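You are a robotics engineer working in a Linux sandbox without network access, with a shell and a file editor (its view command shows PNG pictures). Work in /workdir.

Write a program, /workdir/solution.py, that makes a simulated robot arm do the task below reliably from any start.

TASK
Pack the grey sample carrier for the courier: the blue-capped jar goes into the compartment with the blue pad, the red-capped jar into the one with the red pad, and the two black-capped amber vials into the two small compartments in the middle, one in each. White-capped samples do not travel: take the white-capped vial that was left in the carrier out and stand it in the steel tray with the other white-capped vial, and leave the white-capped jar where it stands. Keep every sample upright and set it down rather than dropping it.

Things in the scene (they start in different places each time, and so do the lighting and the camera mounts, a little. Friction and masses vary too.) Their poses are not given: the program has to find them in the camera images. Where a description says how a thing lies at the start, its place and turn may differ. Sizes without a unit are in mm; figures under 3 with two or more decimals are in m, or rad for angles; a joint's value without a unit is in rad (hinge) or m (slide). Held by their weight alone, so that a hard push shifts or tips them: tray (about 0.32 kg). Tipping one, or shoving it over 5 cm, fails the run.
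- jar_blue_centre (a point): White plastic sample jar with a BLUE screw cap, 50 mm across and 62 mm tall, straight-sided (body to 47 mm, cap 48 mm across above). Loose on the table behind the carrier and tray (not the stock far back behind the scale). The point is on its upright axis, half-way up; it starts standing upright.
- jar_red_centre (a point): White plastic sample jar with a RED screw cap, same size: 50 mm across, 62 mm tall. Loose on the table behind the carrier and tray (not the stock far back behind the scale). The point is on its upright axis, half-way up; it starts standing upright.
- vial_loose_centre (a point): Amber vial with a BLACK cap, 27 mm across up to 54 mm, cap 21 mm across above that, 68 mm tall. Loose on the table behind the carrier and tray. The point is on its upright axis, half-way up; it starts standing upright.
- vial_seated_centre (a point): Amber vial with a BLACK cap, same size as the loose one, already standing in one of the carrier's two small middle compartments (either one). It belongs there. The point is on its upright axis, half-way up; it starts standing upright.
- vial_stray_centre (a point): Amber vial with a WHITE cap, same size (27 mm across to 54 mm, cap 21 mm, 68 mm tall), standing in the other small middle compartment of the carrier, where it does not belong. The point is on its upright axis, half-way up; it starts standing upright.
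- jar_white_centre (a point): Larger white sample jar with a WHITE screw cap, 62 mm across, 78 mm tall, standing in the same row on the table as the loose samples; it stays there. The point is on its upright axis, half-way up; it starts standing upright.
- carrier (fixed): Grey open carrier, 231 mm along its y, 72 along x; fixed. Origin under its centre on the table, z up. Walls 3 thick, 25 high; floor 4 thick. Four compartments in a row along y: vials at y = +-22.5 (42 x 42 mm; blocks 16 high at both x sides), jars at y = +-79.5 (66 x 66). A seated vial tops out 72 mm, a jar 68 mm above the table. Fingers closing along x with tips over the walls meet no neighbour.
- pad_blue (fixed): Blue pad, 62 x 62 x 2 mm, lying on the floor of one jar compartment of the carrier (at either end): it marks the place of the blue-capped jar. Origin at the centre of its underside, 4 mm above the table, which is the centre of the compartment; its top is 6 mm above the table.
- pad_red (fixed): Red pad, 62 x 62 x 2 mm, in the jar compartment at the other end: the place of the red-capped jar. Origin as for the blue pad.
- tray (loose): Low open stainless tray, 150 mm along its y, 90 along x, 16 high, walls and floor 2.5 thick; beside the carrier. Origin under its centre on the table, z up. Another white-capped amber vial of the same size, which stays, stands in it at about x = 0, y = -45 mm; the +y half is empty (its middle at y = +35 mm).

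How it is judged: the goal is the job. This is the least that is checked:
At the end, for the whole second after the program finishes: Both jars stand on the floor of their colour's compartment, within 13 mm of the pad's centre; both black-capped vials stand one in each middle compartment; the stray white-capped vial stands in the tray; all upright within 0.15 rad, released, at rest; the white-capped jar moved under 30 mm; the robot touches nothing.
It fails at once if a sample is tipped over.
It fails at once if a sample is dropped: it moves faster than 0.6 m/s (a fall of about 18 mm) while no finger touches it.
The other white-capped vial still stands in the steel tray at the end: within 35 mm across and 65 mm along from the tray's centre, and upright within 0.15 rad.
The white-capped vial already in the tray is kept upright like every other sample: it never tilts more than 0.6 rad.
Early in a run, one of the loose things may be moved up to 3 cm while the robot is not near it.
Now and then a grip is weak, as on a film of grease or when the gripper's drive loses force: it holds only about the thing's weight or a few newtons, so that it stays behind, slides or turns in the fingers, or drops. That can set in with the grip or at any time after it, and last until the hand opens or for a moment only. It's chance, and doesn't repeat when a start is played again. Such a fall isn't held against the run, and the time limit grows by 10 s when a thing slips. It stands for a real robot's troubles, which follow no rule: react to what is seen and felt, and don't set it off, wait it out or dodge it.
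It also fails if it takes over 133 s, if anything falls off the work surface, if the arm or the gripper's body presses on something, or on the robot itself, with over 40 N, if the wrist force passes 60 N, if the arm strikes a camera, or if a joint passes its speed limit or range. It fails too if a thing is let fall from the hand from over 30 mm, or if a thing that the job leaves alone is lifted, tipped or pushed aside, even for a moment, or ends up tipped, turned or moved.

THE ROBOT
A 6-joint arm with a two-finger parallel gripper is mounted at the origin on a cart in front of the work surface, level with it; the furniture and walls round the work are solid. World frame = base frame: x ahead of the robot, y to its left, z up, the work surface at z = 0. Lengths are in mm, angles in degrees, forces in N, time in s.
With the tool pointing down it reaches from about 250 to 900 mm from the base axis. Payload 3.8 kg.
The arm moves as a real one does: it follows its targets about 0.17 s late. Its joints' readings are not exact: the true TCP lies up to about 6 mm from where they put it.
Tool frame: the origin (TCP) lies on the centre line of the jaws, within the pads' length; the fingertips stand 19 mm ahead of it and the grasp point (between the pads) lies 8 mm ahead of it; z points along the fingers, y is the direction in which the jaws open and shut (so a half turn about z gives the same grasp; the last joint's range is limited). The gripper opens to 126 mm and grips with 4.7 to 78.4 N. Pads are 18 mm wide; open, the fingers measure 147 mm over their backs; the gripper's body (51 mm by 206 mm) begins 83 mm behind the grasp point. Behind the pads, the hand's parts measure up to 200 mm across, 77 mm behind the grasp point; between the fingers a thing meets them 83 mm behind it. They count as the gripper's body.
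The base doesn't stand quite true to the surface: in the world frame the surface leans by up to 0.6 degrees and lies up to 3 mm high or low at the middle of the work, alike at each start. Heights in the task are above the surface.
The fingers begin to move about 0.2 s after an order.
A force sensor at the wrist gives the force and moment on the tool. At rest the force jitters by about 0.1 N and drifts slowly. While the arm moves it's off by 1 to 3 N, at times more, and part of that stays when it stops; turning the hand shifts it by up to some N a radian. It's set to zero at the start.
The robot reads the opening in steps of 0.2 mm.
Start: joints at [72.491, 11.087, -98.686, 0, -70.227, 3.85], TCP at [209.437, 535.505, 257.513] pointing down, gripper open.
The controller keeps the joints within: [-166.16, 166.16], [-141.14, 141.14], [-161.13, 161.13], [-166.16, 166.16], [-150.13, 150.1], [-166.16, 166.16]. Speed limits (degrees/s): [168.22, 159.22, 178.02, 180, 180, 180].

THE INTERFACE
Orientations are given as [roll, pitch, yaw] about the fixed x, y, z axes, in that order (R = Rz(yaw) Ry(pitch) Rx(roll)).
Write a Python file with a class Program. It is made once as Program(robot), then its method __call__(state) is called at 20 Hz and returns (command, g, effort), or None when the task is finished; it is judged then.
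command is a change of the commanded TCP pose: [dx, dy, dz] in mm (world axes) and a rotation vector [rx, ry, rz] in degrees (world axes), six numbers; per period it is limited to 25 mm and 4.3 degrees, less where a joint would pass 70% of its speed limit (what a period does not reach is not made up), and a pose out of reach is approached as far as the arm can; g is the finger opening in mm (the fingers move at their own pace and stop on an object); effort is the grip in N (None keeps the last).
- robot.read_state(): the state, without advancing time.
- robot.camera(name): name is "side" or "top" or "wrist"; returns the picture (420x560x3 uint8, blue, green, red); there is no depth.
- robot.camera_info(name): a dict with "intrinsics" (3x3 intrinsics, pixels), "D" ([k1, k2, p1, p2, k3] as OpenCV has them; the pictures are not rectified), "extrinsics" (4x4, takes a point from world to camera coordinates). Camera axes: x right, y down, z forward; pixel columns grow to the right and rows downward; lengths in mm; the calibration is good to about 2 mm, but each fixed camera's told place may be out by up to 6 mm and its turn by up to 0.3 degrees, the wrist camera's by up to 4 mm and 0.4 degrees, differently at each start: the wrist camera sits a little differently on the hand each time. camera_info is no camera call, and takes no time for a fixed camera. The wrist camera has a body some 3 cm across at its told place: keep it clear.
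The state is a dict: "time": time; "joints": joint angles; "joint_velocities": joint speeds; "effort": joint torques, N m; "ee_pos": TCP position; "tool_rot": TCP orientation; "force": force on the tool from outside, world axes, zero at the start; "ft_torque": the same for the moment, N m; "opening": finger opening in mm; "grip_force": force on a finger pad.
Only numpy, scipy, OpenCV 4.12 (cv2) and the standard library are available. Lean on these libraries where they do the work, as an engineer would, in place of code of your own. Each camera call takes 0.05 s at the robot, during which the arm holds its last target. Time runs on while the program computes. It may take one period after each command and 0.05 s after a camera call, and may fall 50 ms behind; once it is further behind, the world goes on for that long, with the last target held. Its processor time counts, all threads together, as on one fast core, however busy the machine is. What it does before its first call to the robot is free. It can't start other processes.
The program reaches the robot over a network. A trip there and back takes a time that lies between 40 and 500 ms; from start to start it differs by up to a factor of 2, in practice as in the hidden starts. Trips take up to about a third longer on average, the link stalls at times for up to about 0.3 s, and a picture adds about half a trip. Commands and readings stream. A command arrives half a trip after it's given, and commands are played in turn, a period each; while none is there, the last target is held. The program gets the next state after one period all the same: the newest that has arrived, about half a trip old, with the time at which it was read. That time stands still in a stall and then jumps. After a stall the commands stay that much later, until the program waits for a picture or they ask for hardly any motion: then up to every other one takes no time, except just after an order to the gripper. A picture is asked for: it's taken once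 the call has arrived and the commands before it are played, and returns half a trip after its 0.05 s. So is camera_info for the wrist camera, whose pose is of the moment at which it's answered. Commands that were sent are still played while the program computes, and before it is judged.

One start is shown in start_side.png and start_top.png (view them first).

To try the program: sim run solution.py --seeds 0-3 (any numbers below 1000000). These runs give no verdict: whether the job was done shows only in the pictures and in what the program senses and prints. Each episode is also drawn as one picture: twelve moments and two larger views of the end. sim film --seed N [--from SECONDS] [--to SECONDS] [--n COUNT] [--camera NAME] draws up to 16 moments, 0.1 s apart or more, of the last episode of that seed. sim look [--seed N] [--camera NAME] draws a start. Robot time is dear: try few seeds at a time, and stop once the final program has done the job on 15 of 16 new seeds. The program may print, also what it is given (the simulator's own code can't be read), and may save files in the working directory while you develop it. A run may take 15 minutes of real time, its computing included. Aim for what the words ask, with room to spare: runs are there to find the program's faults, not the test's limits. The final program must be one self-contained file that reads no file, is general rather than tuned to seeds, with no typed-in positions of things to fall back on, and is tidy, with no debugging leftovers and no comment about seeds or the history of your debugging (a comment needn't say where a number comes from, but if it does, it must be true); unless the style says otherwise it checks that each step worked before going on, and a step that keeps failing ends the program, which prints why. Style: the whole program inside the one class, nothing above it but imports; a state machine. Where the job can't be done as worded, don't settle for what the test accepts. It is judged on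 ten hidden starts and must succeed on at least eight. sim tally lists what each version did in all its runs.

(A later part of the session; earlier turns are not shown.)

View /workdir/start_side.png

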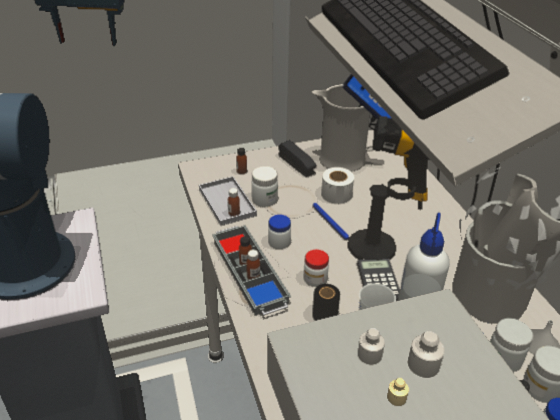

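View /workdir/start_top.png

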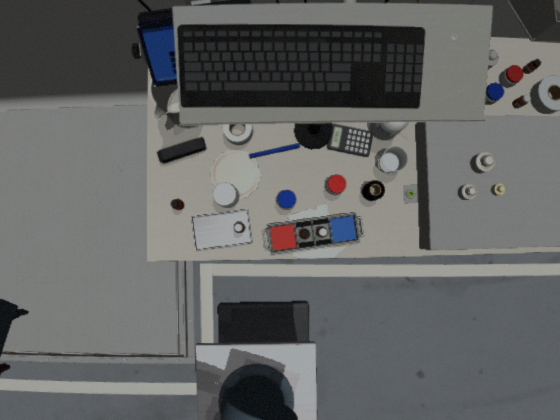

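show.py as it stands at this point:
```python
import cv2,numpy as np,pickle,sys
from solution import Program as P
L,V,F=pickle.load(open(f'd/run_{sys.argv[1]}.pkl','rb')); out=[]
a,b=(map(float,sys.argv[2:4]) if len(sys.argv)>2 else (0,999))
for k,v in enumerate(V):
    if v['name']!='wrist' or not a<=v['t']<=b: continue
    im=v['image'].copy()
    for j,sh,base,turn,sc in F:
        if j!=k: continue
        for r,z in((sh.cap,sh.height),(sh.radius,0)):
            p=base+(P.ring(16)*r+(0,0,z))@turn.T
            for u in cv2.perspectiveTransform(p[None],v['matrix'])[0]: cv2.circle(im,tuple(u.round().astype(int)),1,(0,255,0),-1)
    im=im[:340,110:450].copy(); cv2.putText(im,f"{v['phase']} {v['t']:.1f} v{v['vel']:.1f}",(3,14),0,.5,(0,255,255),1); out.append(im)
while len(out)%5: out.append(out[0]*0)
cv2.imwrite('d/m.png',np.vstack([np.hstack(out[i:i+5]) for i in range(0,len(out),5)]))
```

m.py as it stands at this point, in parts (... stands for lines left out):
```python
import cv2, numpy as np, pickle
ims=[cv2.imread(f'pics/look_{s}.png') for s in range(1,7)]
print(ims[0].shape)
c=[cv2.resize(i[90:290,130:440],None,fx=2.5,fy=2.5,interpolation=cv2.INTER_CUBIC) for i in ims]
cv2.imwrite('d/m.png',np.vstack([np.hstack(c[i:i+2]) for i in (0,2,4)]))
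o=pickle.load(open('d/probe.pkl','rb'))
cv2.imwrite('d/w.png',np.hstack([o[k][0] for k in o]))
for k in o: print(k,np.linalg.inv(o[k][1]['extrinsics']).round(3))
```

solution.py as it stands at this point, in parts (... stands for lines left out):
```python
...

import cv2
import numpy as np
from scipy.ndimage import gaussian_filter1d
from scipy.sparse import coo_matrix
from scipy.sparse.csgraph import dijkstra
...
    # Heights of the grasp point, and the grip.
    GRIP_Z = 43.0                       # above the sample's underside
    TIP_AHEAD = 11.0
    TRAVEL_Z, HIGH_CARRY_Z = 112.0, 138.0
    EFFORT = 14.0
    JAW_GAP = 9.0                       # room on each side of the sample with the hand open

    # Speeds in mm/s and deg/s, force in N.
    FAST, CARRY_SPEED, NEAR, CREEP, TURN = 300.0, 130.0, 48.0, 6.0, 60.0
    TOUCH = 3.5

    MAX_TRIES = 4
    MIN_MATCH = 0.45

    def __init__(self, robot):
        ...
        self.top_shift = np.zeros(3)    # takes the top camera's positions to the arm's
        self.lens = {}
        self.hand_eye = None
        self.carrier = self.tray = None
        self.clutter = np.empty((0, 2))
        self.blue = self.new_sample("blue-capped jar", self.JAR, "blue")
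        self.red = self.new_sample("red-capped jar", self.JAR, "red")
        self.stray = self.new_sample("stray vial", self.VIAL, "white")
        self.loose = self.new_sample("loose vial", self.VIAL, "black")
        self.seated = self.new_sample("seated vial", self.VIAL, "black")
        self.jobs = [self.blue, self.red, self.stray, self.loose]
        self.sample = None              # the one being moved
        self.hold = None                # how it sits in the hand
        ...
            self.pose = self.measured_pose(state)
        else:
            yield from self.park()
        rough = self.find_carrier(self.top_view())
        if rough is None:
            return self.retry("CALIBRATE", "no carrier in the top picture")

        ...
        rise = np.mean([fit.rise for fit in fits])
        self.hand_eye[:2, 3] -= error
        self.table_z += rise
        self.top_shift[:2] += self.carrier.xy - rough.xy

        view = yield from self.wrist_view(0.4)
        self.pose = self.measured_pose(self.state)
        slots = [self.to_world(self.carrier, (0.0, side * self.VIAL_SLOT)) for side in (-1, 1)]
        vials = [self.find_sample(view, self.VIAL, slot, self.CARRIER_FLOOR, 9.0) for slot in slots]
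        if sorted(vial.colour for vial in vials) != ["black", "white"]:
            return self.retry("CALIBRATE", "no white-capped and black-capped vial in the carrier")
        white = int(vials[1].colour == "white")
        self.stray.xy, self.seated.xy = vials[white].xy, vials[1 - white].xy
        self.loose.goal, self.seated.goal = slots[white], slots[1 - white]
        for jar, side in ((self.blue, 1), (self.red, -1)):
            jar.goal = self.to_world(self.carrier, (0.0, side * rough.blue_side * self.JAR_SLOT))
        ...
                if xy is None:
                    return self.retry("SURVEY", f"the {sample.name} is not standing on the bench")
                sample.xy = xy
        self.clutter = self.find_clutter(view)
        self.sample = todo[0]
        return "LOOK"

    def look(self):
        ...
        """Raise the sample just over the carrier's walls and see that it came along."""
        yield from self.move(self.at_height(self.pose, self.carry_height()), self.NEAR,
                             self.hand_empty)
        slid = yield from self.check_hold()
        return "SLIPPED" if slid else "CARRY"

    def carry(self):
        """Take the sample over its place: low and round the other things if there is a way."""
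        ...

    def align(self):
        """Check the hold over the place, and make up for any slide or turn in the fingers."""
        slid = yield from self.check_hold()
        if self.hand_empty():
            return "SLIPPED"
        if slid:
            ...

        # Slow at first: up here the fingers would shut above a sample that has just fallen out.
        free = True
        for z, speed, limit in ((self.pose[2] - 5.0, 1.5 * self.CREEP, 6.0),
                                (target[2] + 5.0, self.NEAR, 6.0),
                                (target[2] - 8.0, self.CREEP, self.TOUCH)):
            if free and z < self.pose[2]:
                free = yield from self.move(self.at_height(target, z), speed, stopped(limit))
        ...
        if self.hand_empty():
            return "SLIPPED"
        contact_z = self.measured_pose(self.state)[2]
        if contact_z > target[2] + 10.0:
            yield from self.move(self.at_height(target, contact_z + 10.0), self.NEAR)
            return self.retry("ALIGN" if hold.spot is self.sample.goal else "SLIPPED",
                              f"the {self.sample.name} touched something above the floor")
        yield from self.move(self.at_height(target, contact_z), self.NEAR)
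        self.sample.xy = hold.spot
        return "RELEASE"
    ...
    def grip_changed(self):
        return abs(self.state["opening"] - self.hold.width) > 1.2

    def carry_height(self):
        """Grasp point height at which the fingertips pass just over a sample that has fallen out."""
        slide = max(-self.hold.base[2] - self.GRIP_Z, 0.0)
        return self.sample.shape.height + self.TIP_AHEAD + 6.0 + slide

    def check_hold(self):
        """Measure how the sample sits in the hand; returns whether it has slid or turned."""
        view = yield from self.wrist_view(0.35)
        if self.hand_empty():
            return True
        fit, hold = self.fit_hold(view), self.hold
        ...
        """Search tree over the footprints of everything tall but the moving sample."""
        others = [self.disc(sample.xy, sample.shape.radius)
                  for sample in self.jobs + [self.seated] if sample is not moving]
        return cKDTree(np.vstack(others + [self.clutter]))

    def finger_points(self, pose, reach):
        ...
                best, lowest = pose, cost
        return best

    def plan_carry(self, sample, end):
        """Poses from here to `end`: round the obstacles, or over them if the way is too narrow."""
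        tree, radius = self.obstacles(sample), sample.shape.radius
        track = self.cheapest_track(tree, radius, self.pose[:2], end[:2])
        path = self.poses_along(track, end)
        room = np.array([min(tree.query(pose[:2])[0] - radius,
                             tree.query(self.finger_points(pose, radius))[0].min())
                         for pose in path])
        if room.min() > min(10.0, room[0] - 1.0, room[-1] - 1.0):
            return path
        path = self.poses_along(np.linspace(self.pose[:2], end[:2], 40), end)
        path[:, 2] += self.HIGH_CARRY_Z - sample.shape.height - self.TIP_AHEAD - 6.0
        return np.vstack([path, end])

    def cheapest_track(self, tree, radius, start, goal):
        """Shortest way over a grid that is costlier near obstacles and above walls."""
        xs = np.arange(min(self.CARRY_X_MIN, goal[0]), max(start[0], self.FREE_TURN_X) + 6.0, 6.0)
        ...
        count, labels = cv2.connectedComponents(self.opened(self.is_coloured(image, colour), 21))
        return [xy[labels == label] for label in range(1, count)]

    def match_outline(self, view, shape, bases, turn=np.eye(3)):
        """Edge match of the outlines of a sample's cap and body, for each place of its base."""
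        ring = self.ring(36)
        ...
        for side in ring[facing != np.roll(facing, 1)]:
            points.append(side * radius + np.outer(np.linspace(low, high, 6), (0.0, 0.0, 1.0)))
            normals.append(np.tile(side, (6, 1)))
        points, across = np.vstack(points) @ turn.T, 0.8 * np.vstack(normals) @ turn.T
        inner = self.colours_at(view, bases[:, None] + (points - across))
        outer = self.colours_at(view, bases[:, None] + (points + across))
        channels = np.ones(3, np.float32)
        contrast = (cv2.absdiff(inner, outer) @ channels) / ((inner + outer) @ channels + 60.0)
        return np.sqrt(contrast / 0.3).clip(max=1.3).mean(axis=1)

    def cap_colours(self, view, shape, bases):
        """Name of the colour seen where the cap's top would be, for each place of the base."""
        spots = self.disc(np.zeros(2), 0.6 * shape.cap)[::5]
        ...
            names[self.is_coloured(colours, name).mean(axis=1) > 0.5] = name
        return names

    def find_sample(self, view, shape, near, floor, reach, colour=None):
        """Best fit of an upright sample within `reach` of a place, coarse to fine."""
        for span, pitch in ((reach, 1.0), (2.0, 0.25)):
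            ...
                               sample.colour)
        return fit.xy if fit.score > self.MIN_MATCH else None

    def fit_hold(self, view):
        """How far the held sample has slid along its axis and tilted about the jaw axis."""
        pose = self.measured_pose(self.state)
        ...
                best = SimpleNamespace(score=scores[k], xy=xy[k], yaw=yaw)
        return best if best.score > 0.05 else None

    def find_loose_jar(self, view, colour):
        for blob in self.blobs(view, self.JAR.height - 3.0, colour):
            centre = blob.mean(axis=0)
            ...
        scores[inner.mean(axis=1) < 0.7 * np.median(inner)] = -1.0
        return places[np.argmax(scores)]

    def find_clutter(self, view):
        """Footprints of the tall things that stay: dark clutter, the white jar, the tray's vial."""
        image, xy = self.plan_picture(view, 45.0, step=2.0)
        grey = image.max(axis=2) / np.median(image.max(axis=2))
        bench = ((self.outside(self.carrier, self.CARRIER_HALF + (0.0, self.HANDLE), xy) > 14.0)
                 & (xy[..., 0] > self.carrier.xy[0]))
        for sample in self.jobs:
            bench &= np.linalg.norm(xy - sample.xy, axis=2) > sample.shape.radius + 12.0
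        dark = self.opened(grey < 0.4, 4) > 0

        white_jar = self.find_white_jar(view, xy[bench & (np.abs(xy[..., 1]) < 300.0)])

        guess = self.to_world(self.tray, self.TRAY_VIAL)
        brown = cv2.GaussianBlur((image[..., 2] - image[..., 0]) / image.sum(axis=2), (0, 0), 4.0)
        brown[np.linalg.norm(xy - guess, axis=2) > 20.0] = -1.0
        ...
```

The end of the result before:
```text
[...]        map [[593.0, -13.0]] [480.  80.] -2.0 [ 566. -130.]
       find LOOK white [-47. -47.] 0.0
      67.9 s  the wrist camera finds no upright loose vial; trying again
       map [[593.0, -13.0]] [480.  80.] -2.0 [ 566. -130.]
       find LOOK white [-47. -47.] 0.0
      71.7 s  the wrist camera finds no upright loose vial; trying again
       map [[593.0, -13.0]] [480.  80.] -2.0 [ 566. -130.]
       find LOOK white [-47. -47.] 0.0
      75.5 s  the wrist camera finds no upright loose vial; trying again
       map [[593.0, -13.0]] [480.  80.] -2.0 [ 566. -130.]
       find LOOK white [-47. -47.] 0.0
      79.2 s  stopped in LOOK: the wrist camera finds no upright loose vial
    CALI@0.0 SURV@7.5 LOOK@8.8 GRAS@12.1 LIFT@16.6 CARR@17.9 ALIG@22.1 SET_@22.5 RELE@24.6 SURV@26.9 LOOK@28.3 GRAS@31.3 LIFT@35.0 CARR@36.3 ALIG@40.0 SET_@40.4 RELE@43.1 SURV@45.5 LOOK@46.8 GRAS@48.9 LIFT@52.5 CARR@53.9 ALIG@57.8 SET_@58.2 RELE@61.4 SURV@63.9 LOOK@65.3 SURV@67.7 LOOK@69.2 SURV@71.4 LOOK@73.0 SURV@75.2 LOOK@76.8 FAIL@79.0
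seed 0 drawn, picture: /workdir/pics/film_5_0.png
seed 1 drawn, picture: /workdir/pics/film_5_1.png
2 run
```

```bash
cd /workdir; python3 show.py 80d6; python3 -c "
import pickle,cv2,numpy as np
np.set_printoptions(suppress=True,linewidth=150)
from solution import Program as P
p=P(None)
for tag,a,b in (('020d',55.3,57.3),('80d6',23.3,25.2),('80d6',60.2,62.0)):
 L,V,F=pickle.load(open(f'd/run_{tag}.pkl','rb'))
 for ph,st,q,tz in L:
  p.table_z=tz
  if a<st['time']<b: print(ph,round(st['time'],2),q[2].round(1),(p.measured_pose(st))[2].round(1),st['force'].round(1),st['opening'].__round__(1))
"
```

View /workdir/d/m.png

View /workdir/pics/film_5_0.png

```text
SET_DOWN 55.33 80.4 83.2 [-1.3  0.2 -0.1] 26.6
SET_DOWN 55.39 80.0 82.7 [-1.3  0.6  0.1] 26.6
SET_DOWN 55.43 79.4 82.4 [-1.2  0.3 -0.4] 26.6
SET_DOWN 55.48 78.3 82.1 [-1.1  0.5 -0.1] 26.6
SET_DOWN 55.53 76.6 81.6 [-1.2  0.1 -0.3] 26.6
SET_DOWN 55.59 74.3 81.2 [-1.   0.  -0.4] 26.6
SET_DOWN 55.64 72.1 80.8 [-1.2  0.1 -0.2] 26.6
SET_DOWN 55.68 69.8 80.4 [-1.3 -0.  -0.2] 26.6
SET_DOWN 55.74 67.5 79.8 [-1.1  0.2  0.2] 26.6
SET_DOWN 55.79 65.2 78.9 [-1.5 -0.1 -0.2] 26.6
SET_DOWN 55.84 63.0 77.7 [-1.3  0.4  0.2] 26.6
SET_DOWN 55.88 60.7 76.3 [-1.4  0.5 -0.4] 26.6
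SET_DOWN 55.94 58.4 73.9 [-1.4  0.  -0.6] 26.6
SET_DOWN 55.99 56.2 71.6 [-1.2  0.1  0.4] 26.6
SET_DOWN 56.04 53.9 69.2 [-0.8 -0.   0.1] 26.6
SET_DOWN 56.09 52.2 66.9 [-1.2 -0.5 -0.4] 26.6
SET_DOWN 56.13 51.1 65.0 [-1.5 -0.2 -0.7] 26.6
SET_DOWN 56.18 50.5 62.7 [-2.  -0.  -0.9] 26.6
SET_DOWN 56.23 50.2 60.4 [-1.2 -0.2 -1. ] 26.6
SET_DOWN 56.27 49.9 58.6 [-1.2 -0.1 -0.9] 26.6
SET_DOWN 56.34 49.6 55.7 [-1.3  0.4 -0.6] 26.6
SET_DOWN 56.38 49.3 54.1 [-0.8  0.1 -0.2] 26.6
SET_DOWN 56.43 49.0 52.5 [-1.2 -0.3 -0.3] 26.6
SET_DOWN 56.49 48.7 51.2 [-1.1 -0.4 -0.2] 26.6
SET_DOWN 56.54 49.7 50.8 [-1.8  0.5  9. ] 26.6
SET_DOWN 56.59 50.8 50.7 [-2.6  1.1 15.9] 26.6
RELEASE 56.64 50.8 50.7 [-2.6  1.1 15.8] 26.6
RELEASE 56.69 50.8 50.7 [-3.   0.8 15.6] 26.6
RELEASE 56.74 50.8 50.6 [-2.9  0.6 15.7] 26.6
RELEASE 56.79 50.8 50.6 [-3.1  1.1 15.6] 26.6
RELEASE 56.84 50.8 50.7 [-3.1  0.9 15.5] 26.6
RELEASE 56.89 50.8 50.7 [-3.5  1.1 15.4] 26.6
RELEASE 56.94 50.8 50.7 [-3.2  1.  15.3] 26.6
RELEASE 56.99 50.8 50.4 [-1.8  0.5  0.2] 28.2
RELEASE 57.03 50.8 50.5 [-1.1  0.2  1.4] 34.2
RELEASE 57.09 51.2 50.4 [-1.6  0.3  0.6] 40.5
RELEASE 57.12 52.2 50.4 [-1.7  0.3  0.5] 41.8
RELEASE 57.19 53.7 50.4 [-1.5  0.4  0.4] 42.7
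RELEASE 57.24 55.6 50.4 [-1.4  0.1  0.5] 42.9
RELEASE 57.27 58.0 50.4 [-1.6  0.2  0.3] 42.9
SET_DOWN 23.34 74.4 76.9 [ 0.3  0.8 -1.2] 49.6
SET_DOWN 23.39 74.0 76.4 [ 0.7  0.7 -1.4] 49.6
SET_DOWN 23.45 73.4 75.9 [ 0.8  1.2 -1.2] 49.6
SET_DOWN 23.49 72.3 75.6 [ 0.9  0.5 -1.4] 49.6
SET_DOWN 23.54 70.7 75.3 [ 0.8  1.1 -1.3] 49.6
SET_DOWN 23.58 68.4 75.0 [ 0.5  1.2 -1.4] 49.6
SET_DOWN 23.65 66.2 74.5 [ 0.5  0.9 -1.3] 49.6
SET_DOWN 23.69 64.0 74.2 [ 1.1  1.  -1.5] 49.6
SET_DOWN 23.74 61.8 73.7 [ 0.7  0.7 -1.3] 49.6
SET_DOWN 23.79 59.6 73.0 [ 0.9  0.6 -1. ] 49.6
SET_DOWN 23.84 57.3 72.0 [ 1.   0.4 -1.1] 49.6
SET_DOWN 23.89 55.7 70.5 [ 1.1  0.7 -1.2] 49.6
SET_DOWN 23.94 54.6 68.7 [ 1.4  1.  -1.4] 49.6
SET_DOWN 23.99 54.0 66.5 [ 1.1  1.9 -1.3] 49.6
SET_DOWN 24.04 53.7 64.2 [ 0.9  1.2 -1.5] 49.6
SET_DOWN 24.08 53.4 62.3 [ 0.6  0.6 -1.7] 49.6
SET_DOWN 24.13 53.1 60.0 [ 0.3  0.9 -1. ] 49.6
SET_DOWN 24.19 52.8 57.6 [ 0.7  0.7 -0.8] 49.6
SET_DOWN 24.24 52.5 55.9 [ 0.8  0.6 -1.3] 49.6
SET_DOWN 24.28 52.2 54.8 [ 0.8  0.7 -1.4] 49.6
SET_DOWN 24.34 51.9 53.9 [ 0.8  0.4 -1.4] 49.6
SET_DOWN 24.39 51.6 53.4 [ 0.4  0.9 -1.6] 49.6
SET_DOWN 24.44 51.3 53.2 [0.4 1.2 0.7] 49.6
SET_DOWN 24.49 52.2 53.1 [0.2 1.7 4.1] 49.6
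SET_DOWN 24.54 53.1 53.1 [-0.4  1.6  7.3] 49.6
RELEASE 24.6 53.1 53.0 [-1.4  2.  11.9] 49.6
RELEASE 24.64 53.1 53.0 [-1.7  2.2 15.2] 49.6
RELEASE 24.69 53.1 52.9 [-2.2  2.  15.6] 49.6
RELEASE 24.75 53.1 52.8 [-2.3  1.8 16.7] 49.6
RELEASE 24.79 53.1 52.7 [-2.4  1.7 16.9] 49.6
RELEASE 24.84 53.1 52.8 [-2.5  1.6 17.1] 49.6
RELEASE 24.88 53.1 52.8 [-2.5  1.7 16.7] 49.6
RELEASE 24.95 53.1 52.7 [1.6 0.3 3.9] 49.9
RELEASE 25.0 53.1 52.6 [1.6 0.4 0.3] 55.8
RELEASE 25.04 53.1 52.4 [ 0.1  1.2 -0.5] 61.6
RELEASE 25.09 53.6 52.5 [1.3 0.6 0.3] 64.5
RELEASE 25.15 54.6 52.5 [1.  0.7 0.3] 65.6
RELEASE 25.19 56.1 52.5 [ 1.1  0.8 -0. ] 65.8
SET_DOWN 60.23 48.4 50.4 [ 0.2  0.1 -0.2] 26.7
SET_DOWN 60.29 48.1 49.9 [ 0.5  0.4 -0.4] 26.7
SET_DOWN 60.33 47.8 49.7 [ 0.6  0.6 -0.5] 26.7
SET_DOWN 60.39 47.5 49.4 [ 0.6  0.4 -0.2] 26.7
SET_DOWN 60.42 47.2 49.3 [ 0.3  0.3 -0.3] 26.7
SET_DOWN 60.48 47.0 49.0 [ 0.3 -0.1 -0.2] 26.7
SET_DOWN 60.53 46.7 48.6 [-0.   0.3 -0.4] 26.7
SET_DOWN 60.58 46.4 48.3 [ 0.2  0.3 -0.2] 26.7
SET_DOWN 60.63 46.1 48.0 [ 0.3  0.5 -0.3] 26.7
SET_DOWN 60.68 45.8 47.6 [ 0.4  0.5 -0.2] 26.7
SET_DOWN 60.73 45.5 47.3 [ 0.5  0.6 -0.3] 26.7
SET_DOWN 60.78 45.2 47.0 [ 0.1  0.5 -0.2] 26.7
SET_DOWN 60.84 44.9 46.6 [ 0.4  0.7 -0.3] 26.7
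SET_DOWN 60.89 44.6 46.3 [ 0.2  0.5 -0.4] 26.7
SET_DOWN 60.94 44.3 46.0 [ 0.5  0.8 -0.2] 26.7
SET_DOWN 60.98 44.0 45.8 [ 0.5  0.8 -0.2] 26.7
SET_DOWN 61.03 43.7 45.5 [ 0.4  0.7 -0.3] 26.7
SET_DOWN 61.08 43.4 45.2 [ 0.4  0.4 -0.1] 26.7
SET_DOWN 61.13 43.1 44.9 [0.2 0.5 0. ] 26.7
SET_DOWN 61.18 42.8 44.6 [ 0.3  0.7 -0. ] 26.7
SET_DOWN 61.22 42.5 44.4 [-0.   0.8 -0.1] 26.7
SET_DOWN 61.28 42.2 44.0 [ 0.5  0.4 -0.1] 26.7
SET_DOWN 61.33 43.0 43.8 [ 0.1 -0.5  6.3] 26.7
SET_DOWN 61.39 43.8 43.7 [-1.2 -1.  15.3] 26.7
RELEASE 61.44 43.8 43.7 [-1.4 -1.3 18.5] 26.7
RELEASE 61.48 43.8 43.7 [-1.9 -1.4 21.6] 26.7
RELEASE 61.53 43.8 43.6 [-2.6 -1.3 25.2] 26.7
RELEASE 61.58 43.8 43.6 [-2.6 -1.1 26.2] 26.7
RELEASE 61.64 43.8 43.6 [-2.9 -1.1 26.3] 26.7
RELEASE 61.69 43.8 43.6 [-2.8 -1.1 26.2] 26.7
RELEASE 61.73 43.8 43.6 [-2.8 -1.  26.4] 26.7
RELEASE 61.77 43.8 43.6 [-2.4 -1.1 26.3] 26.7
RELEASE 61.84 43.8 43.3 [2.5 0.8 1.5] 34.2
RELEASE 61.88 43.8 43.1 [-0.4  0.1 -0.3] 38.7
RELEASE 61.94 44.3 43.2 [-0.   0.5  0.2] 41.9
RELEASE 61.98 45.3 43.2 [0.9 0.6 0.6] 42.6
```

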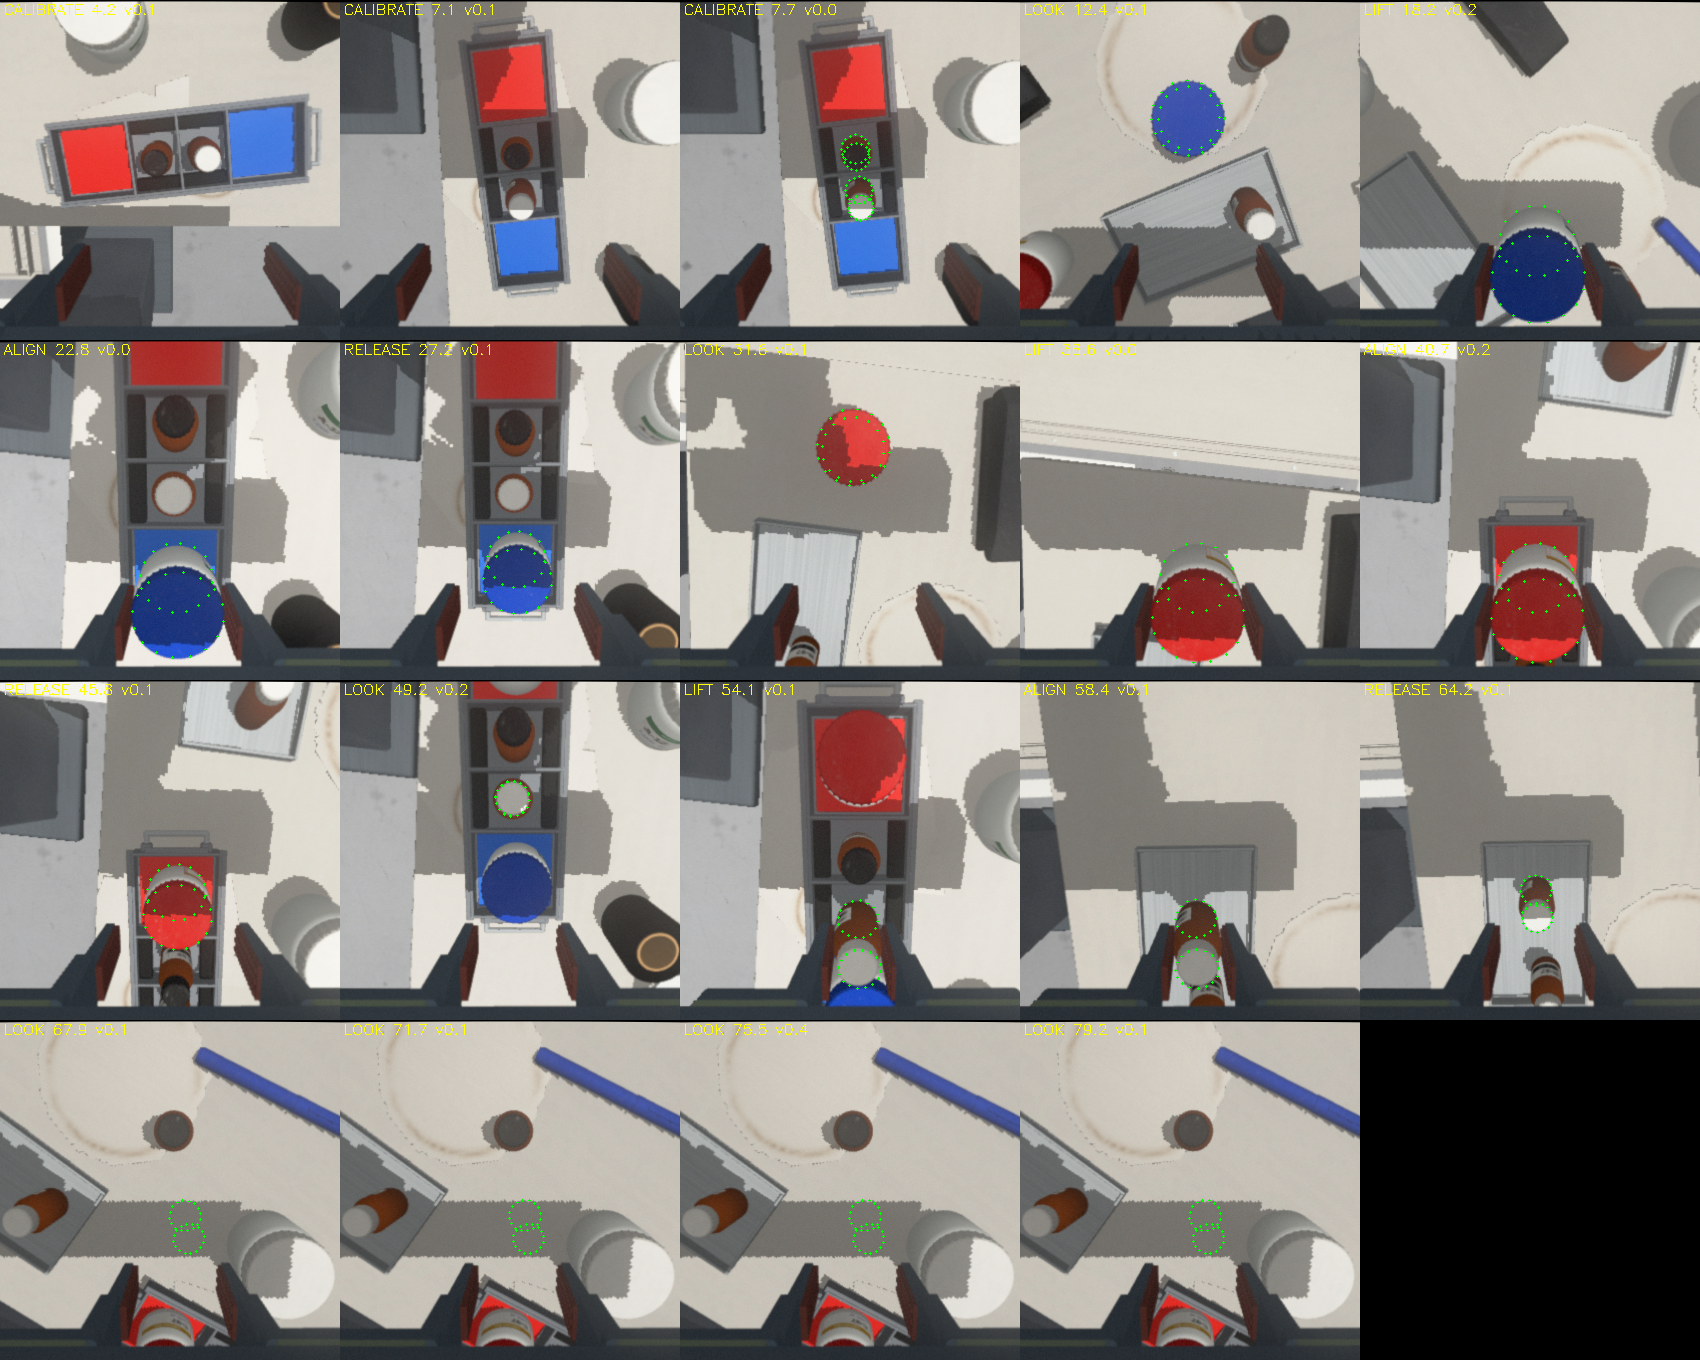

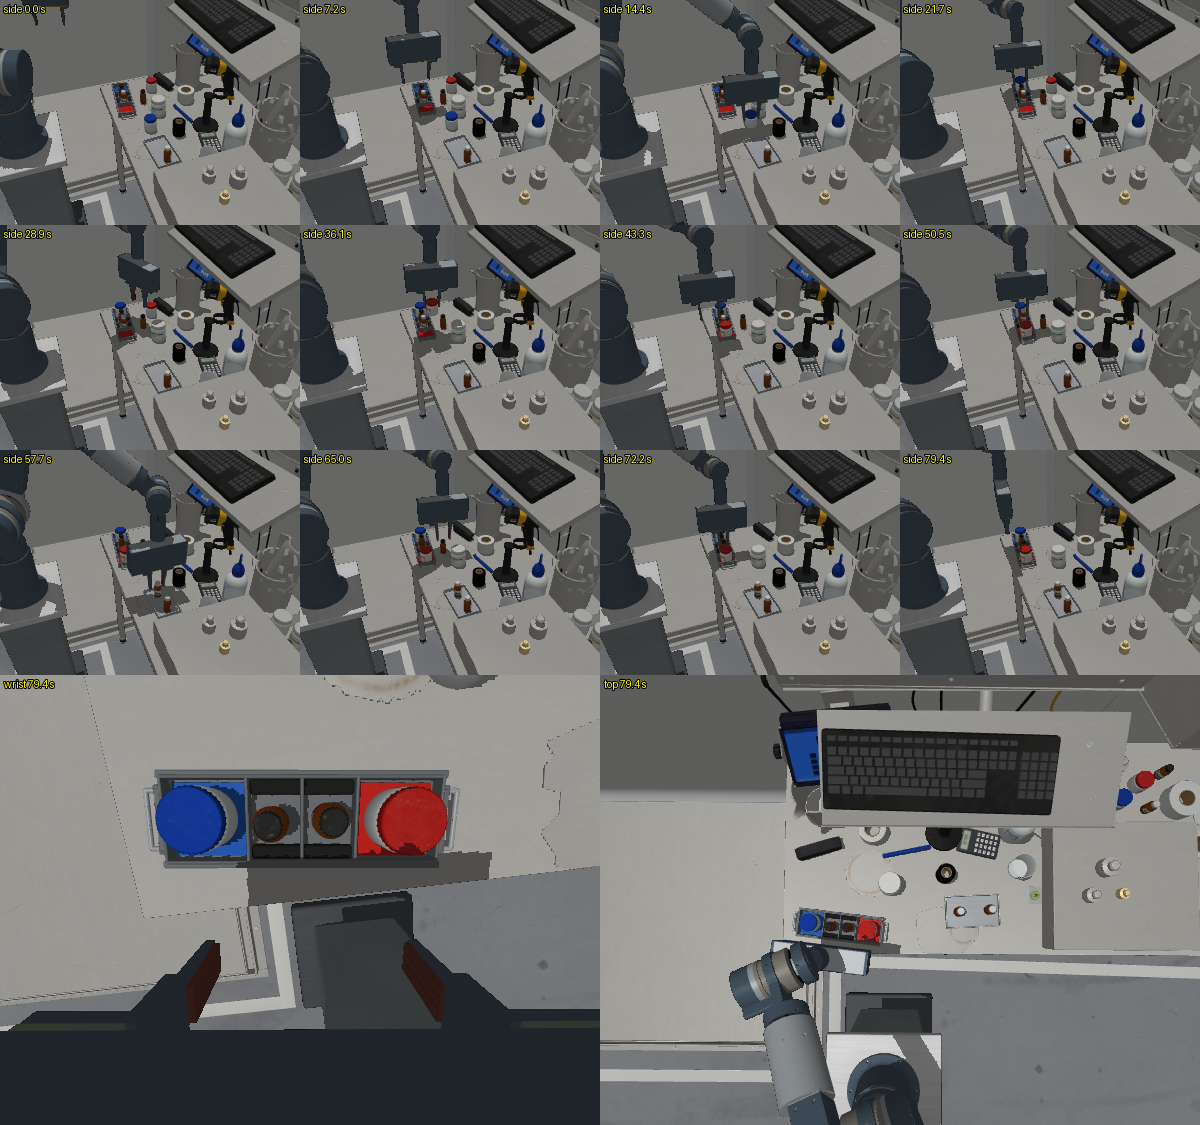

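```bash
cd /workdir; python3 - <<'E'
s=open('solution.py').read()
def R(a,b):
    global s
    assert s.count(a)==1,a
    s=s.replace(a,b)
def B(a,b,new):
    global s
    i=s.index(a); j=s.index(b,i); s=s[:i]+new+s[j:]
# cap colours
B("    def cap_colours(","    def fit_hold(",'''    def cap_pixels(self, view, shape, bases):
        """Colours seen where the cap's top would be, for each place of the base."""
        spots = self.disc(np.zeros(2), 0.6 * shape.cap)[::5]
        return self.colours_at(view, bases[:, None] + np.column_stack(
            [spots, np.full(len(spots), shape.height)]))

    def could_be_cap(self, view, pixels, colour):
        """Loose for black and white: a black cap in glare is as light as a white one in shade."""
        if colour in ("red", "blue"):
            return self.is_coloured(pixels, colour).mean(axis=1) > 0.5
        light = pixels.mean(axis=(1, 2)) / np.percentile(view.image[::8, ::8], 85.0)
        low, high = {"black": (0.0, 0.6), "white": (0.35, np.inf), "either": (0.0, np.inf)}[colour]
        tinted = sum(self.is_coloured(pixels, name) for name in ("red", "blue", "amber"))
        return (low <= light) & (light < high) & (tinted.mean(axis=1) < 0.5)

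    def find_sample(self, view, shape, colour, near, reach, taken=()):
        """Where an upright sample stands within `reach` of a place, or None."""
        floor = self.floor_at(near)
        for span, pitch in ((reach, 1.0), (1.5, 0.25)):
            steps = np.arange(-span, span + pitch / 2, pitch)
            x, y = np.meshgrid(near[0] + steps, near[1] + steps)
            bases = np.column_stack([x.ravel(), y.ravel(), np.full(x.size, floor)])
            scores = self.match_outline(view, shape, bases)
            scores *= self.could_be_cap(view, self.cap_pixels(view, shape, bases), colour)
            for xy in taken:
                scores *= np.linalg.norm(bases[:, :2] - xy, axis=1) > 18.0
            near = bases[np.argmax(scores), :2]
        self.score = scores.max()
        return near if scores.max() > self.MIN_MATCH else None

    def find_again(self, view, sample, reach):
        """Where a sample stands near its last known place, not mistaking another for it."""
        taken = [other.xy for other in self.jobs + [self.seated] if other is not sample]
        return self.find_sample(view, sample.shape, sample.colour, sample.xy, reach,
                                taken + [self.tray_vial])

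''')
R('''        rough = self.find_carrier(self.top_view())
''','''        top = self.top_view()
        rough = self.find_carrier(top)
''')
B("        vials = [self.find_sample","        self.loose.goal, self",'''        vials = [self.find_sample(view, self.VIAL, "either", slot, 9.0) for slot in slots]
        if any(xy is None for xy in vials):
            return self.retry("CALIBRATE", "two vials are not seen in the carrier")
        bases = np.column_stack([vials, [self.CARRIER_FLOOR] * 2])
        light = (self.cap_pixels(view, self.VIAL, bases).mean(axis=(1, 2))
                 + self.cap_pixels(top, self.VIAL, bases - shift).mean(axis=(1, 2)))
        if light.max() < 1.3 * light.min():
            return self.retry("CALIBRATE", "cannot tell which vial has the white cap")
        white = int(np.argmax(light))
        self.stray.xy, self.seated.xy = vials[white], vials[1 - white]
''')
R('''        self.top_shift[:2] += self.carrier.xy - rough.xy
''','''        shift = np.append(self.carrier.xy - rough.xy, 0.0)
        self.top_shift += shift
''')
R("        self.carrier = self.tray = None\n","        self.carrier = self.tray = self.tray_vial = None\n")
R("MIN_MATCH = 0.45","MIN_MATCH = 0.5")
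R("self.jobs = [self.blue, self.red, self.stray, self.loose]","self.jobs = [self.stray, self.loose, self.blue, self.red]")
R('''        self.clutter = self.find_clutter(view)
        self.sample = todo[0]
''','''        self.tray_vial = self.find_tray_vial(view)
        self.clutter = self.find_clutter(view)
        self.sample = todo[0]
        if self.sample.shape is self.JAR:
            self.sample = min(todo, key=lambda jar: np.linalg.norm(jar.xy - jar.goal))
''')
B("    def find_clutter(","        image, xy = self.plan_picture(view, 45.0",'''    def find_tray_vial(self, view):
        """The brownest spot near the place of the vial that stays in the tray."""
        guess = self.to_world(self.tray, self.TRAY_VIAL)
        image, xy = self.plan_picture(view, 40.0, guess - 20.0, guess + 20.0)
        brown = cv2.GaussianBlur((image[..., 2] - image[..., 0]) / image.sum(axis=2), (0, 0), 8.0)
        return xy[np.unravel_index(np.argmax(brown), brown.shape)]

    def find_clutter(self, view):
        """Footprints of the tall things that stay: the white jar and whatever is dark."""
''')
i=s.index("        white_jar = self.find_white_jar(")
s=s[:i]+'''        white_jar = self.find_white_jar(view, xy[bench & (np.abs(xy[..., 1]) < 300.0)])
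        return np.vstack([xy[dark & bench], self.disc(white_jar, self.WHITE_JAR_RADIUS + 1.0)])
'''
R("        return cKDTree(np.vstack(others + [self.clutter]))","        others.append(self.disc(self.tray_vial, self.VIAL.radius + 6.0))\n        return cKDTree(np.vstack(others + [self.clutter]))")
R("""                 & (xy[..., 0] > self.carrier.xy[0]))""","""                 & (self.outside(self.tray, self.TRAY_HALF, xy) > 5.0)
                 & (xy[..., 0] > self.carrier.xy[0]))""")
# carry
B("    def plan_carry(","    def cheapest_track(",'''    def plan_carry(self, sample, end):
        """Poses from here to `end`, round the obstacles and higher only where the way is narrow."""
        tree, radius = self.obstacles(sample), sample.shape.radius
        path = self.poses_along(self.cheapest_track(tree, radius, self.pose[:2], end[:2]), end)
        sample_room = tree.query(path[:, :2])[0] - radius
        finger_room = np.array([tree.query(self.finger_points(pose, radius))[0].min()
                                for pose in path])
        extra = np.zeros(len(path))
        for room, lowest in ((finger_room, self.TIP_AHEAD), (sample_room, self.GRIP_Z)):
            tight = room < min(9.0, room[0] - 1.5, room[-1] - 1.5)
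            extra[tight] = self.OVER_ALL + lowest - self.CARRY_Z
        path[:, 2] += maximum_filter1d(extra, 7)
        return np.vstack([path, end])

''')
R("import gaussian_filter1d","import gaussian_filter1d, maximum_filter1d")
R('''    TRAVEL_Z, HIGH_CARRY_Z = 112.0, 138.0
    EFFORT = 14.0''','''    CARRY_Z, TRAVEL_Z = 85.0, 112.0
    OVER_ALL = 90.0                     # a height that clears every sample
    EFFORT = 12.0''')
B("    def carry_height(","    def check_hold(",'''    def carry_height(self):
        """Height that takes the sample over the walls, and the fingertips over it if it falls."""
        return self.CARRY_Z + max(-self.hold.base[2] - self.GRIP_Z, 0.0)

''')
R('''        for z, speed, limit in ((self.pose[2] - 5.0, 1.5 * self.CREEP, 6.0),
                                (target[2] + 5.0, self.NEAR, 6.0),
                                (target[2] - 8.0, self.CREEP, self.TOUCH)):''','''        tips_at_cap = floor + self.sample.shape.height + self.TIP_AHEAD - 2.0
        for z, speed, limit in ((max(tips_at_cap, target[2] + 9.0), 1.5 * self.CREEP, 6.0),
                                (target[2] + 9.0, self.NEAR, 6.0),
                                (target[2] - 9.0, self.CREEP, self.TOUCH)):''')
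R("contact_z > target[2] + 10.0","contact_z > target[2] + 11.0")
R("yield from self.move(self.at_height(target, contact_z), self.NEAR)","yield from self.move(self.at_height(target, contact_z + 0.8), self.NEAR)")
R("TOUCH = 3.5","TOUCH = 3.0")
# tray by wrist
R('''        slid = yield from self.check_hold()
        if self.hand_empty():
            return "SLIPPED"
        if slid:
''','''        view = yield from self.wrist_view(0.35)
        slid = self.check_hold(view)
        if self.hand_empty():
            return "SLIPPED"
        if self.sample is self.stray:
            self.refit_tray(view)
        if slid:
''')
R('''        slid = yield from self.check_hold()
        return "SLIPPED" if slid else "CARRY"''','''        view = yield from self.wrist_view(0.35)
        return "SLIPPED" if self.check_hold(view) else "CARRY"''')
R('''        yield from self.check_hold()
        if self.hand_empty():
            self.report''','''        self.check_hold((yield from self.wrist_view(0.35)))
        if self.hand_empty():
            self.report''')
R('''    def check_hold(self):
        """Measure how the sample sits in the hand; returns whether it has slid or turned."""
        view = yield from self.wrist_view(0.35)
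''','''    def check_hold(self, view):
        """Measure how the sample sits in the hand; returns whether it has slid or turned."""
''')
R('''        points, across = np.vstack(points) @ turn.T, 0.8 * np.vstack(normals) @ turn.T
        inner = self.colours_at(view, bases[:, None] + (points - across))
        outer = self.colours_at(view, bases[:, None] + (points + across))
        channels = np.ones(3, np.float32)
        contrast = (cv2.absdiff(inner, outer) @ channels) / ((inner + outer) @ channels + 60.0)
        return np.sqrt(contrast / 0.3).clip(max=1.3).mean(axis=1)
''','''        return self.match_edges(view, bases, np.vstack(points) @ turn.T, np.vstack(normals) @ turn.T)
''')
R('''    def match_outline(''','''    def match_edges(self, view, origins, points, normals):
        """For each origin, how strongly the picture changes across the outline put there."""
        inner = self.colours_at(view, origins[:, None] + (points - 0.8 * normals))
        outer = self.colours_at(view, origins[:, None] + (points + 0.8 * normals))
        channels = np.ones(3, np.float32)
        contrast = (cv2.absdiff(inner, outer) @ channels) / ((inner + outer) @ channels + 60.0)
        return np.sqrt(contrast / 0.3).clip(max=1.3).mean(axis=1)

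    def match_outline(''')
R('''    def find_loose_jar(''','''    def refit_tray(self, view):
        """Follow the tray if the rim of its free half shows that it has been moved."""
        half_x, half_y = self.TRAY_HALF
        rim = [(x, half_y, 0.0, 1.0) for x in np.linspace(-half_x + 4.0, half_x - 4.0, 20)]
        rim += [(side * half_x, y, side, 0.0) for side in (-1.0, 1.0)
                for y in np.linspace(half_y - 44.0, half_y - 4.0, 12)]
        points, normals = np.array(rim).reshape(-1, 2, 2).transpose(1, 0, 2)
        shifts = np.array(list(product(np.arange(-36.0, 37.0), repeat=2)))
        origins = np.column_stack([self.tray.xy + shifts, np.full(len(shifts), self.TRAY_RIM)])
        moved = np.linalg.norm(shifts, axis=1) > 8.0
        best = SimpleNamespace(score=-np.inf)
        for yaw in self.tray.yaw + np.array([-2.0, 0.0, 2.0]):
            to_plane = np.column_stack([self.turn(yaw).T, np.zeros(2)])
            scores = self.match_edges(view, origins, points @ to_plane, normals @ to_plane)
            scores -= 0.1 * moved
            k = np.argmax(scores)
            if scores[k] > best.score:
                best = SimpleNamespace(score=scores[k], shift=shifts[k])
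        self.score = best.score
        self.tray.xy, self.tray_vial = self.tray.xy + best.shift, self.tray_vial + best.shift
        self.stray.goal = self.to_world(self.tray, self.TRAY_SPOT)

    def find_loose_jar(''')
open('solution.py','w').write(s)
w=open('wrap.txt').read()
i=w.index("    def find_sample"); j=w.index("    def fit_hold")
w=w[:i]+'''    def find_sample(s,view,shape,colour,near,reach,taken=()):
        r=super().find_sample(view,shape,colour,near,reach,taken)
        if r is not None: s.F.append((len(s.V)-1,shape,np.r_[r,s.floor_at(near)],np.eye(3),s.score))
        s.out(f'find {s.phase[:4]} {colour} {None if r is None else (r-near).round(1)} {s.score:.2f}'); return r
    def refit_tray(s,view):
        a=s.tray.xy; s.V[-1]['tray']=(a,s.tray.yaw); super().refit_tray(view); s.out(f'tray {s.tray.xy-a} {s.score:.2f}')
    def out(s,t): s.buf=getattr(s,'buf',[])+[t]
    def report(s,t):
        if getattr(s,'buf',None): print('     ',' | '.join(s.buf)); s.buf=[]
        super().report(t)
'''+w[j:]
w=w.replace("print('   hold',s.phase[:4],'slide',r.slide,'tilt',r.tilt,r.base.round(1),round(float(r.score),2))","s.out(f'hold {r.slide:.0f}/{r.tilt:.0f} {r.score:.2f}')")
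w=w.replace("if p[:,2].max()>120: print('   HIGH carry')","s.out(f'zmax {p[:,2].max():.0f}')")
w=w.replace("print('   grasp',s.pose.round(1),'w',round(st['opening'],1),'gf',round(st['grip_force'],1))","s.out(f'grasp {s.pose.round().astype(int)}')")
w=w.replace("print('   down dz',round(s.pose[2]+s.hold.base[2]-s.floor_at(s.hold.spot),1))","s.out(f'dz {s.pose[2]+s.hold.base[2]-s.floor_at(s.hold.spot):.1f}')")
w=w.replace("print('   fit',r and (r.xy.round(1),round(r.yaw,1),round(r.rise,1)),a[1].xy.round(1))","s.out(r and f'fit {(r.xy-a[1].xy).round(1)} {r.rise:.1f}' or 'nofit')")
w=w.replace("print('   map',[m.xy.round().tolist() for m in s.jobs if not m.placed],s.tray.xy,s.tray.yaw,s.wj.round())","s.moves()")
w=w.replace("    def dump(s):","""    def moves(s):
        now={m.name:m.xy for m in s.jobs if not m.placed}; now['tray']=s.tray.xy; now['wj']=s.wj
        for k,v in now.items():
            o=getattr(s,'was',now).get(k,v)
            if np.linalg.norm(v-o)>7: s.out(f'MOVED {k} {(v-o).round()}')
        s.was=now
    def dump(s):""")
w=w.replace("if r is None: print(' '.join(s.line)); s.dump()","if r is None: s.dump()")
open('wrap.txt','w').write(w)
E
cat > t2.py <<'E'
import cv2,numpy as np,pickle,time,sys
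from types import SimpleNamespace as N
from solution import Program as P
o=pickle.load(open('d/probe.pkl','rb')); out=[]
for s in range(1,19):
    p=P(None); p.lens={'top':o['top'][1]}; p.hand_eye=np.eye(4); p.hand_eye[:3,3]=76,-5,-160
    v=p.make_view('top',cv2.imread(f'pics/look_{s}.png'),np.linalg.inv(o['top'][1]['extrinsics']))
    p.carrier=c=p.find_carrier(v); p.tray=p.find_tray(v)
    p.blue.xy=p.find_loose_jar(v,'blue');p.red.xy=p.find_loose_jar(v,'red');p.loose.xy=p.find_loose_vial(v)
    sg=(-1)**s
    p.stray.xy=p.loose.goal=p.to_world(c,(0,sg*22.5)); p.seated.xy=p.to_world(c,(0,-sg*22.5)); p.stray.goal=p.to_world(p.tray,p.TRAY_SPOT)
    p.blue.goal=p.to_world(c,(0,c.blue_side*79.5));p.red.goal=p.to_world(c,(0,-c.blue_side*79.5))
    p.tray_vial=p.find_tray_vial(v); p.clutter=p.find_clutter(v)
    im=p.plan_picture(v,45.)[0].astype('u1').copy()
    px=lambda q:tuple((q-p.AREA_LOW)[::-1].round().astype(int)); t=time.process_time(); res=[]
    for m,col in zip(p.jobs[:2]+sorted(p.jobs[2:],key=lambda j:np.linalg.norm(j.xy-j.goal)),[(255,255,255),(0,255,0),(255,255,0),(255,0,255)]):
        g=p.plan_grasp(m); p.pose=p.at_height(g,85)
        path=p.plan_carry(m,np.array([*m.goal,85,p.place_yaw(m),g[4]]))
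        res.append(f'{g[3]:.0f}/{g[4]:.0f} z{path[:,2].max():.0f} {all(p.hand_fits(q) for q in path)}')
        for q in path: cv2.circle(im,px(q[:2]),2 if q[2]<90 else 4 if q[2]<110 else 8,col,-1)
        for q in p.finger_points(g,m.shape.radius+9): cv2.circle(im,px(q),1,col,-1)
        m.xy=m.goal
    print(s,round(time.process_time()-t,2),res)
    out.append(cv2.resize(im[::-1,::-1],None,fx=.8,fy=.8))
cv2.imwrite('d/m.png',np.vstack([np.hstack(out[i:i+3]) for i in range(0,len(out),3)]))
E
python3 t2.py
```

View /workdir/d/m.png

```text
1 0.15 ['97/0 z85 True', '17/12 z85 True', '97/0 z85 True', '27/6 z101 True']
2 0.13 ['86/0 z85 True', '86/0 z85 True', '56/9 z85 True', '16/6 z85 True']
3 0.17 ['92/0 z85 True', '92/0 z101 True', '-18/9 z85 False', '52/0 z133 True']
4 0.12 ['86/0 z101 True', '86/0 z85 True', '86/0 z85 True', '86/0 z85 True']
5 0.15 ['88/0 z101 True', '28/6 z85 True', '38/6 z85 True', '88/0 z85 True']
6 0.13 ['87/0 z85 True', '57/0 z85 True', '27/6 z85 True', '67/3 z85 True']
7 0.15 ['87/0 z101 True', '-33/3 z101 True', '17/12 z85 True', '37/3 z133 True']
8 0.19 ['96/0 z85 True', '36/3 z85 True', '96/0 z85 True', '26/9 z101 True']
9 0.17 ['93/0 z85 True', '43/3 z85 True', '53/0 z85 True', '33/6 z101 True']
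10 0.15 ['87/0 z101 True', '37/6 z85 True', '47/0 z85 True', '27/9 z101 True']
11 0.15 ['83/0 z85 True', '83/0 z85 True', '63/3 z85 True', '83/0 z85 True']
12 0.18 ['84/0 z85 True', '84/0 z85 True', '24/9 z85 True', '84/0 z101 False']
13 0.14 ['88/0 z85 True', '28/6 z101 False', '88/0 z85 True', '28/6 z85 False']
14 0.13 ['97/0 z101 True', '47/0 z101 True', '87/0 z133 True', '97/0 z85 True']
15 0.14 ['84/0 z85 True', '34/9 z85 True', '84/0 z85 True', '34/3 z101 True']
16 0.15 ['88/0 z85 True', '28/12 z85 True', '-22/12 z85 True', '58/3 z101 False']
17 0.13 ['89/0 z85 True', '19/12 z85 True', '89/0 z101 True', '89/0 z133 True']
18 0.18 ['85/0 z85 True', '15/3 z85 True', '85/0 z85 True', '85/0 z101 True']
```

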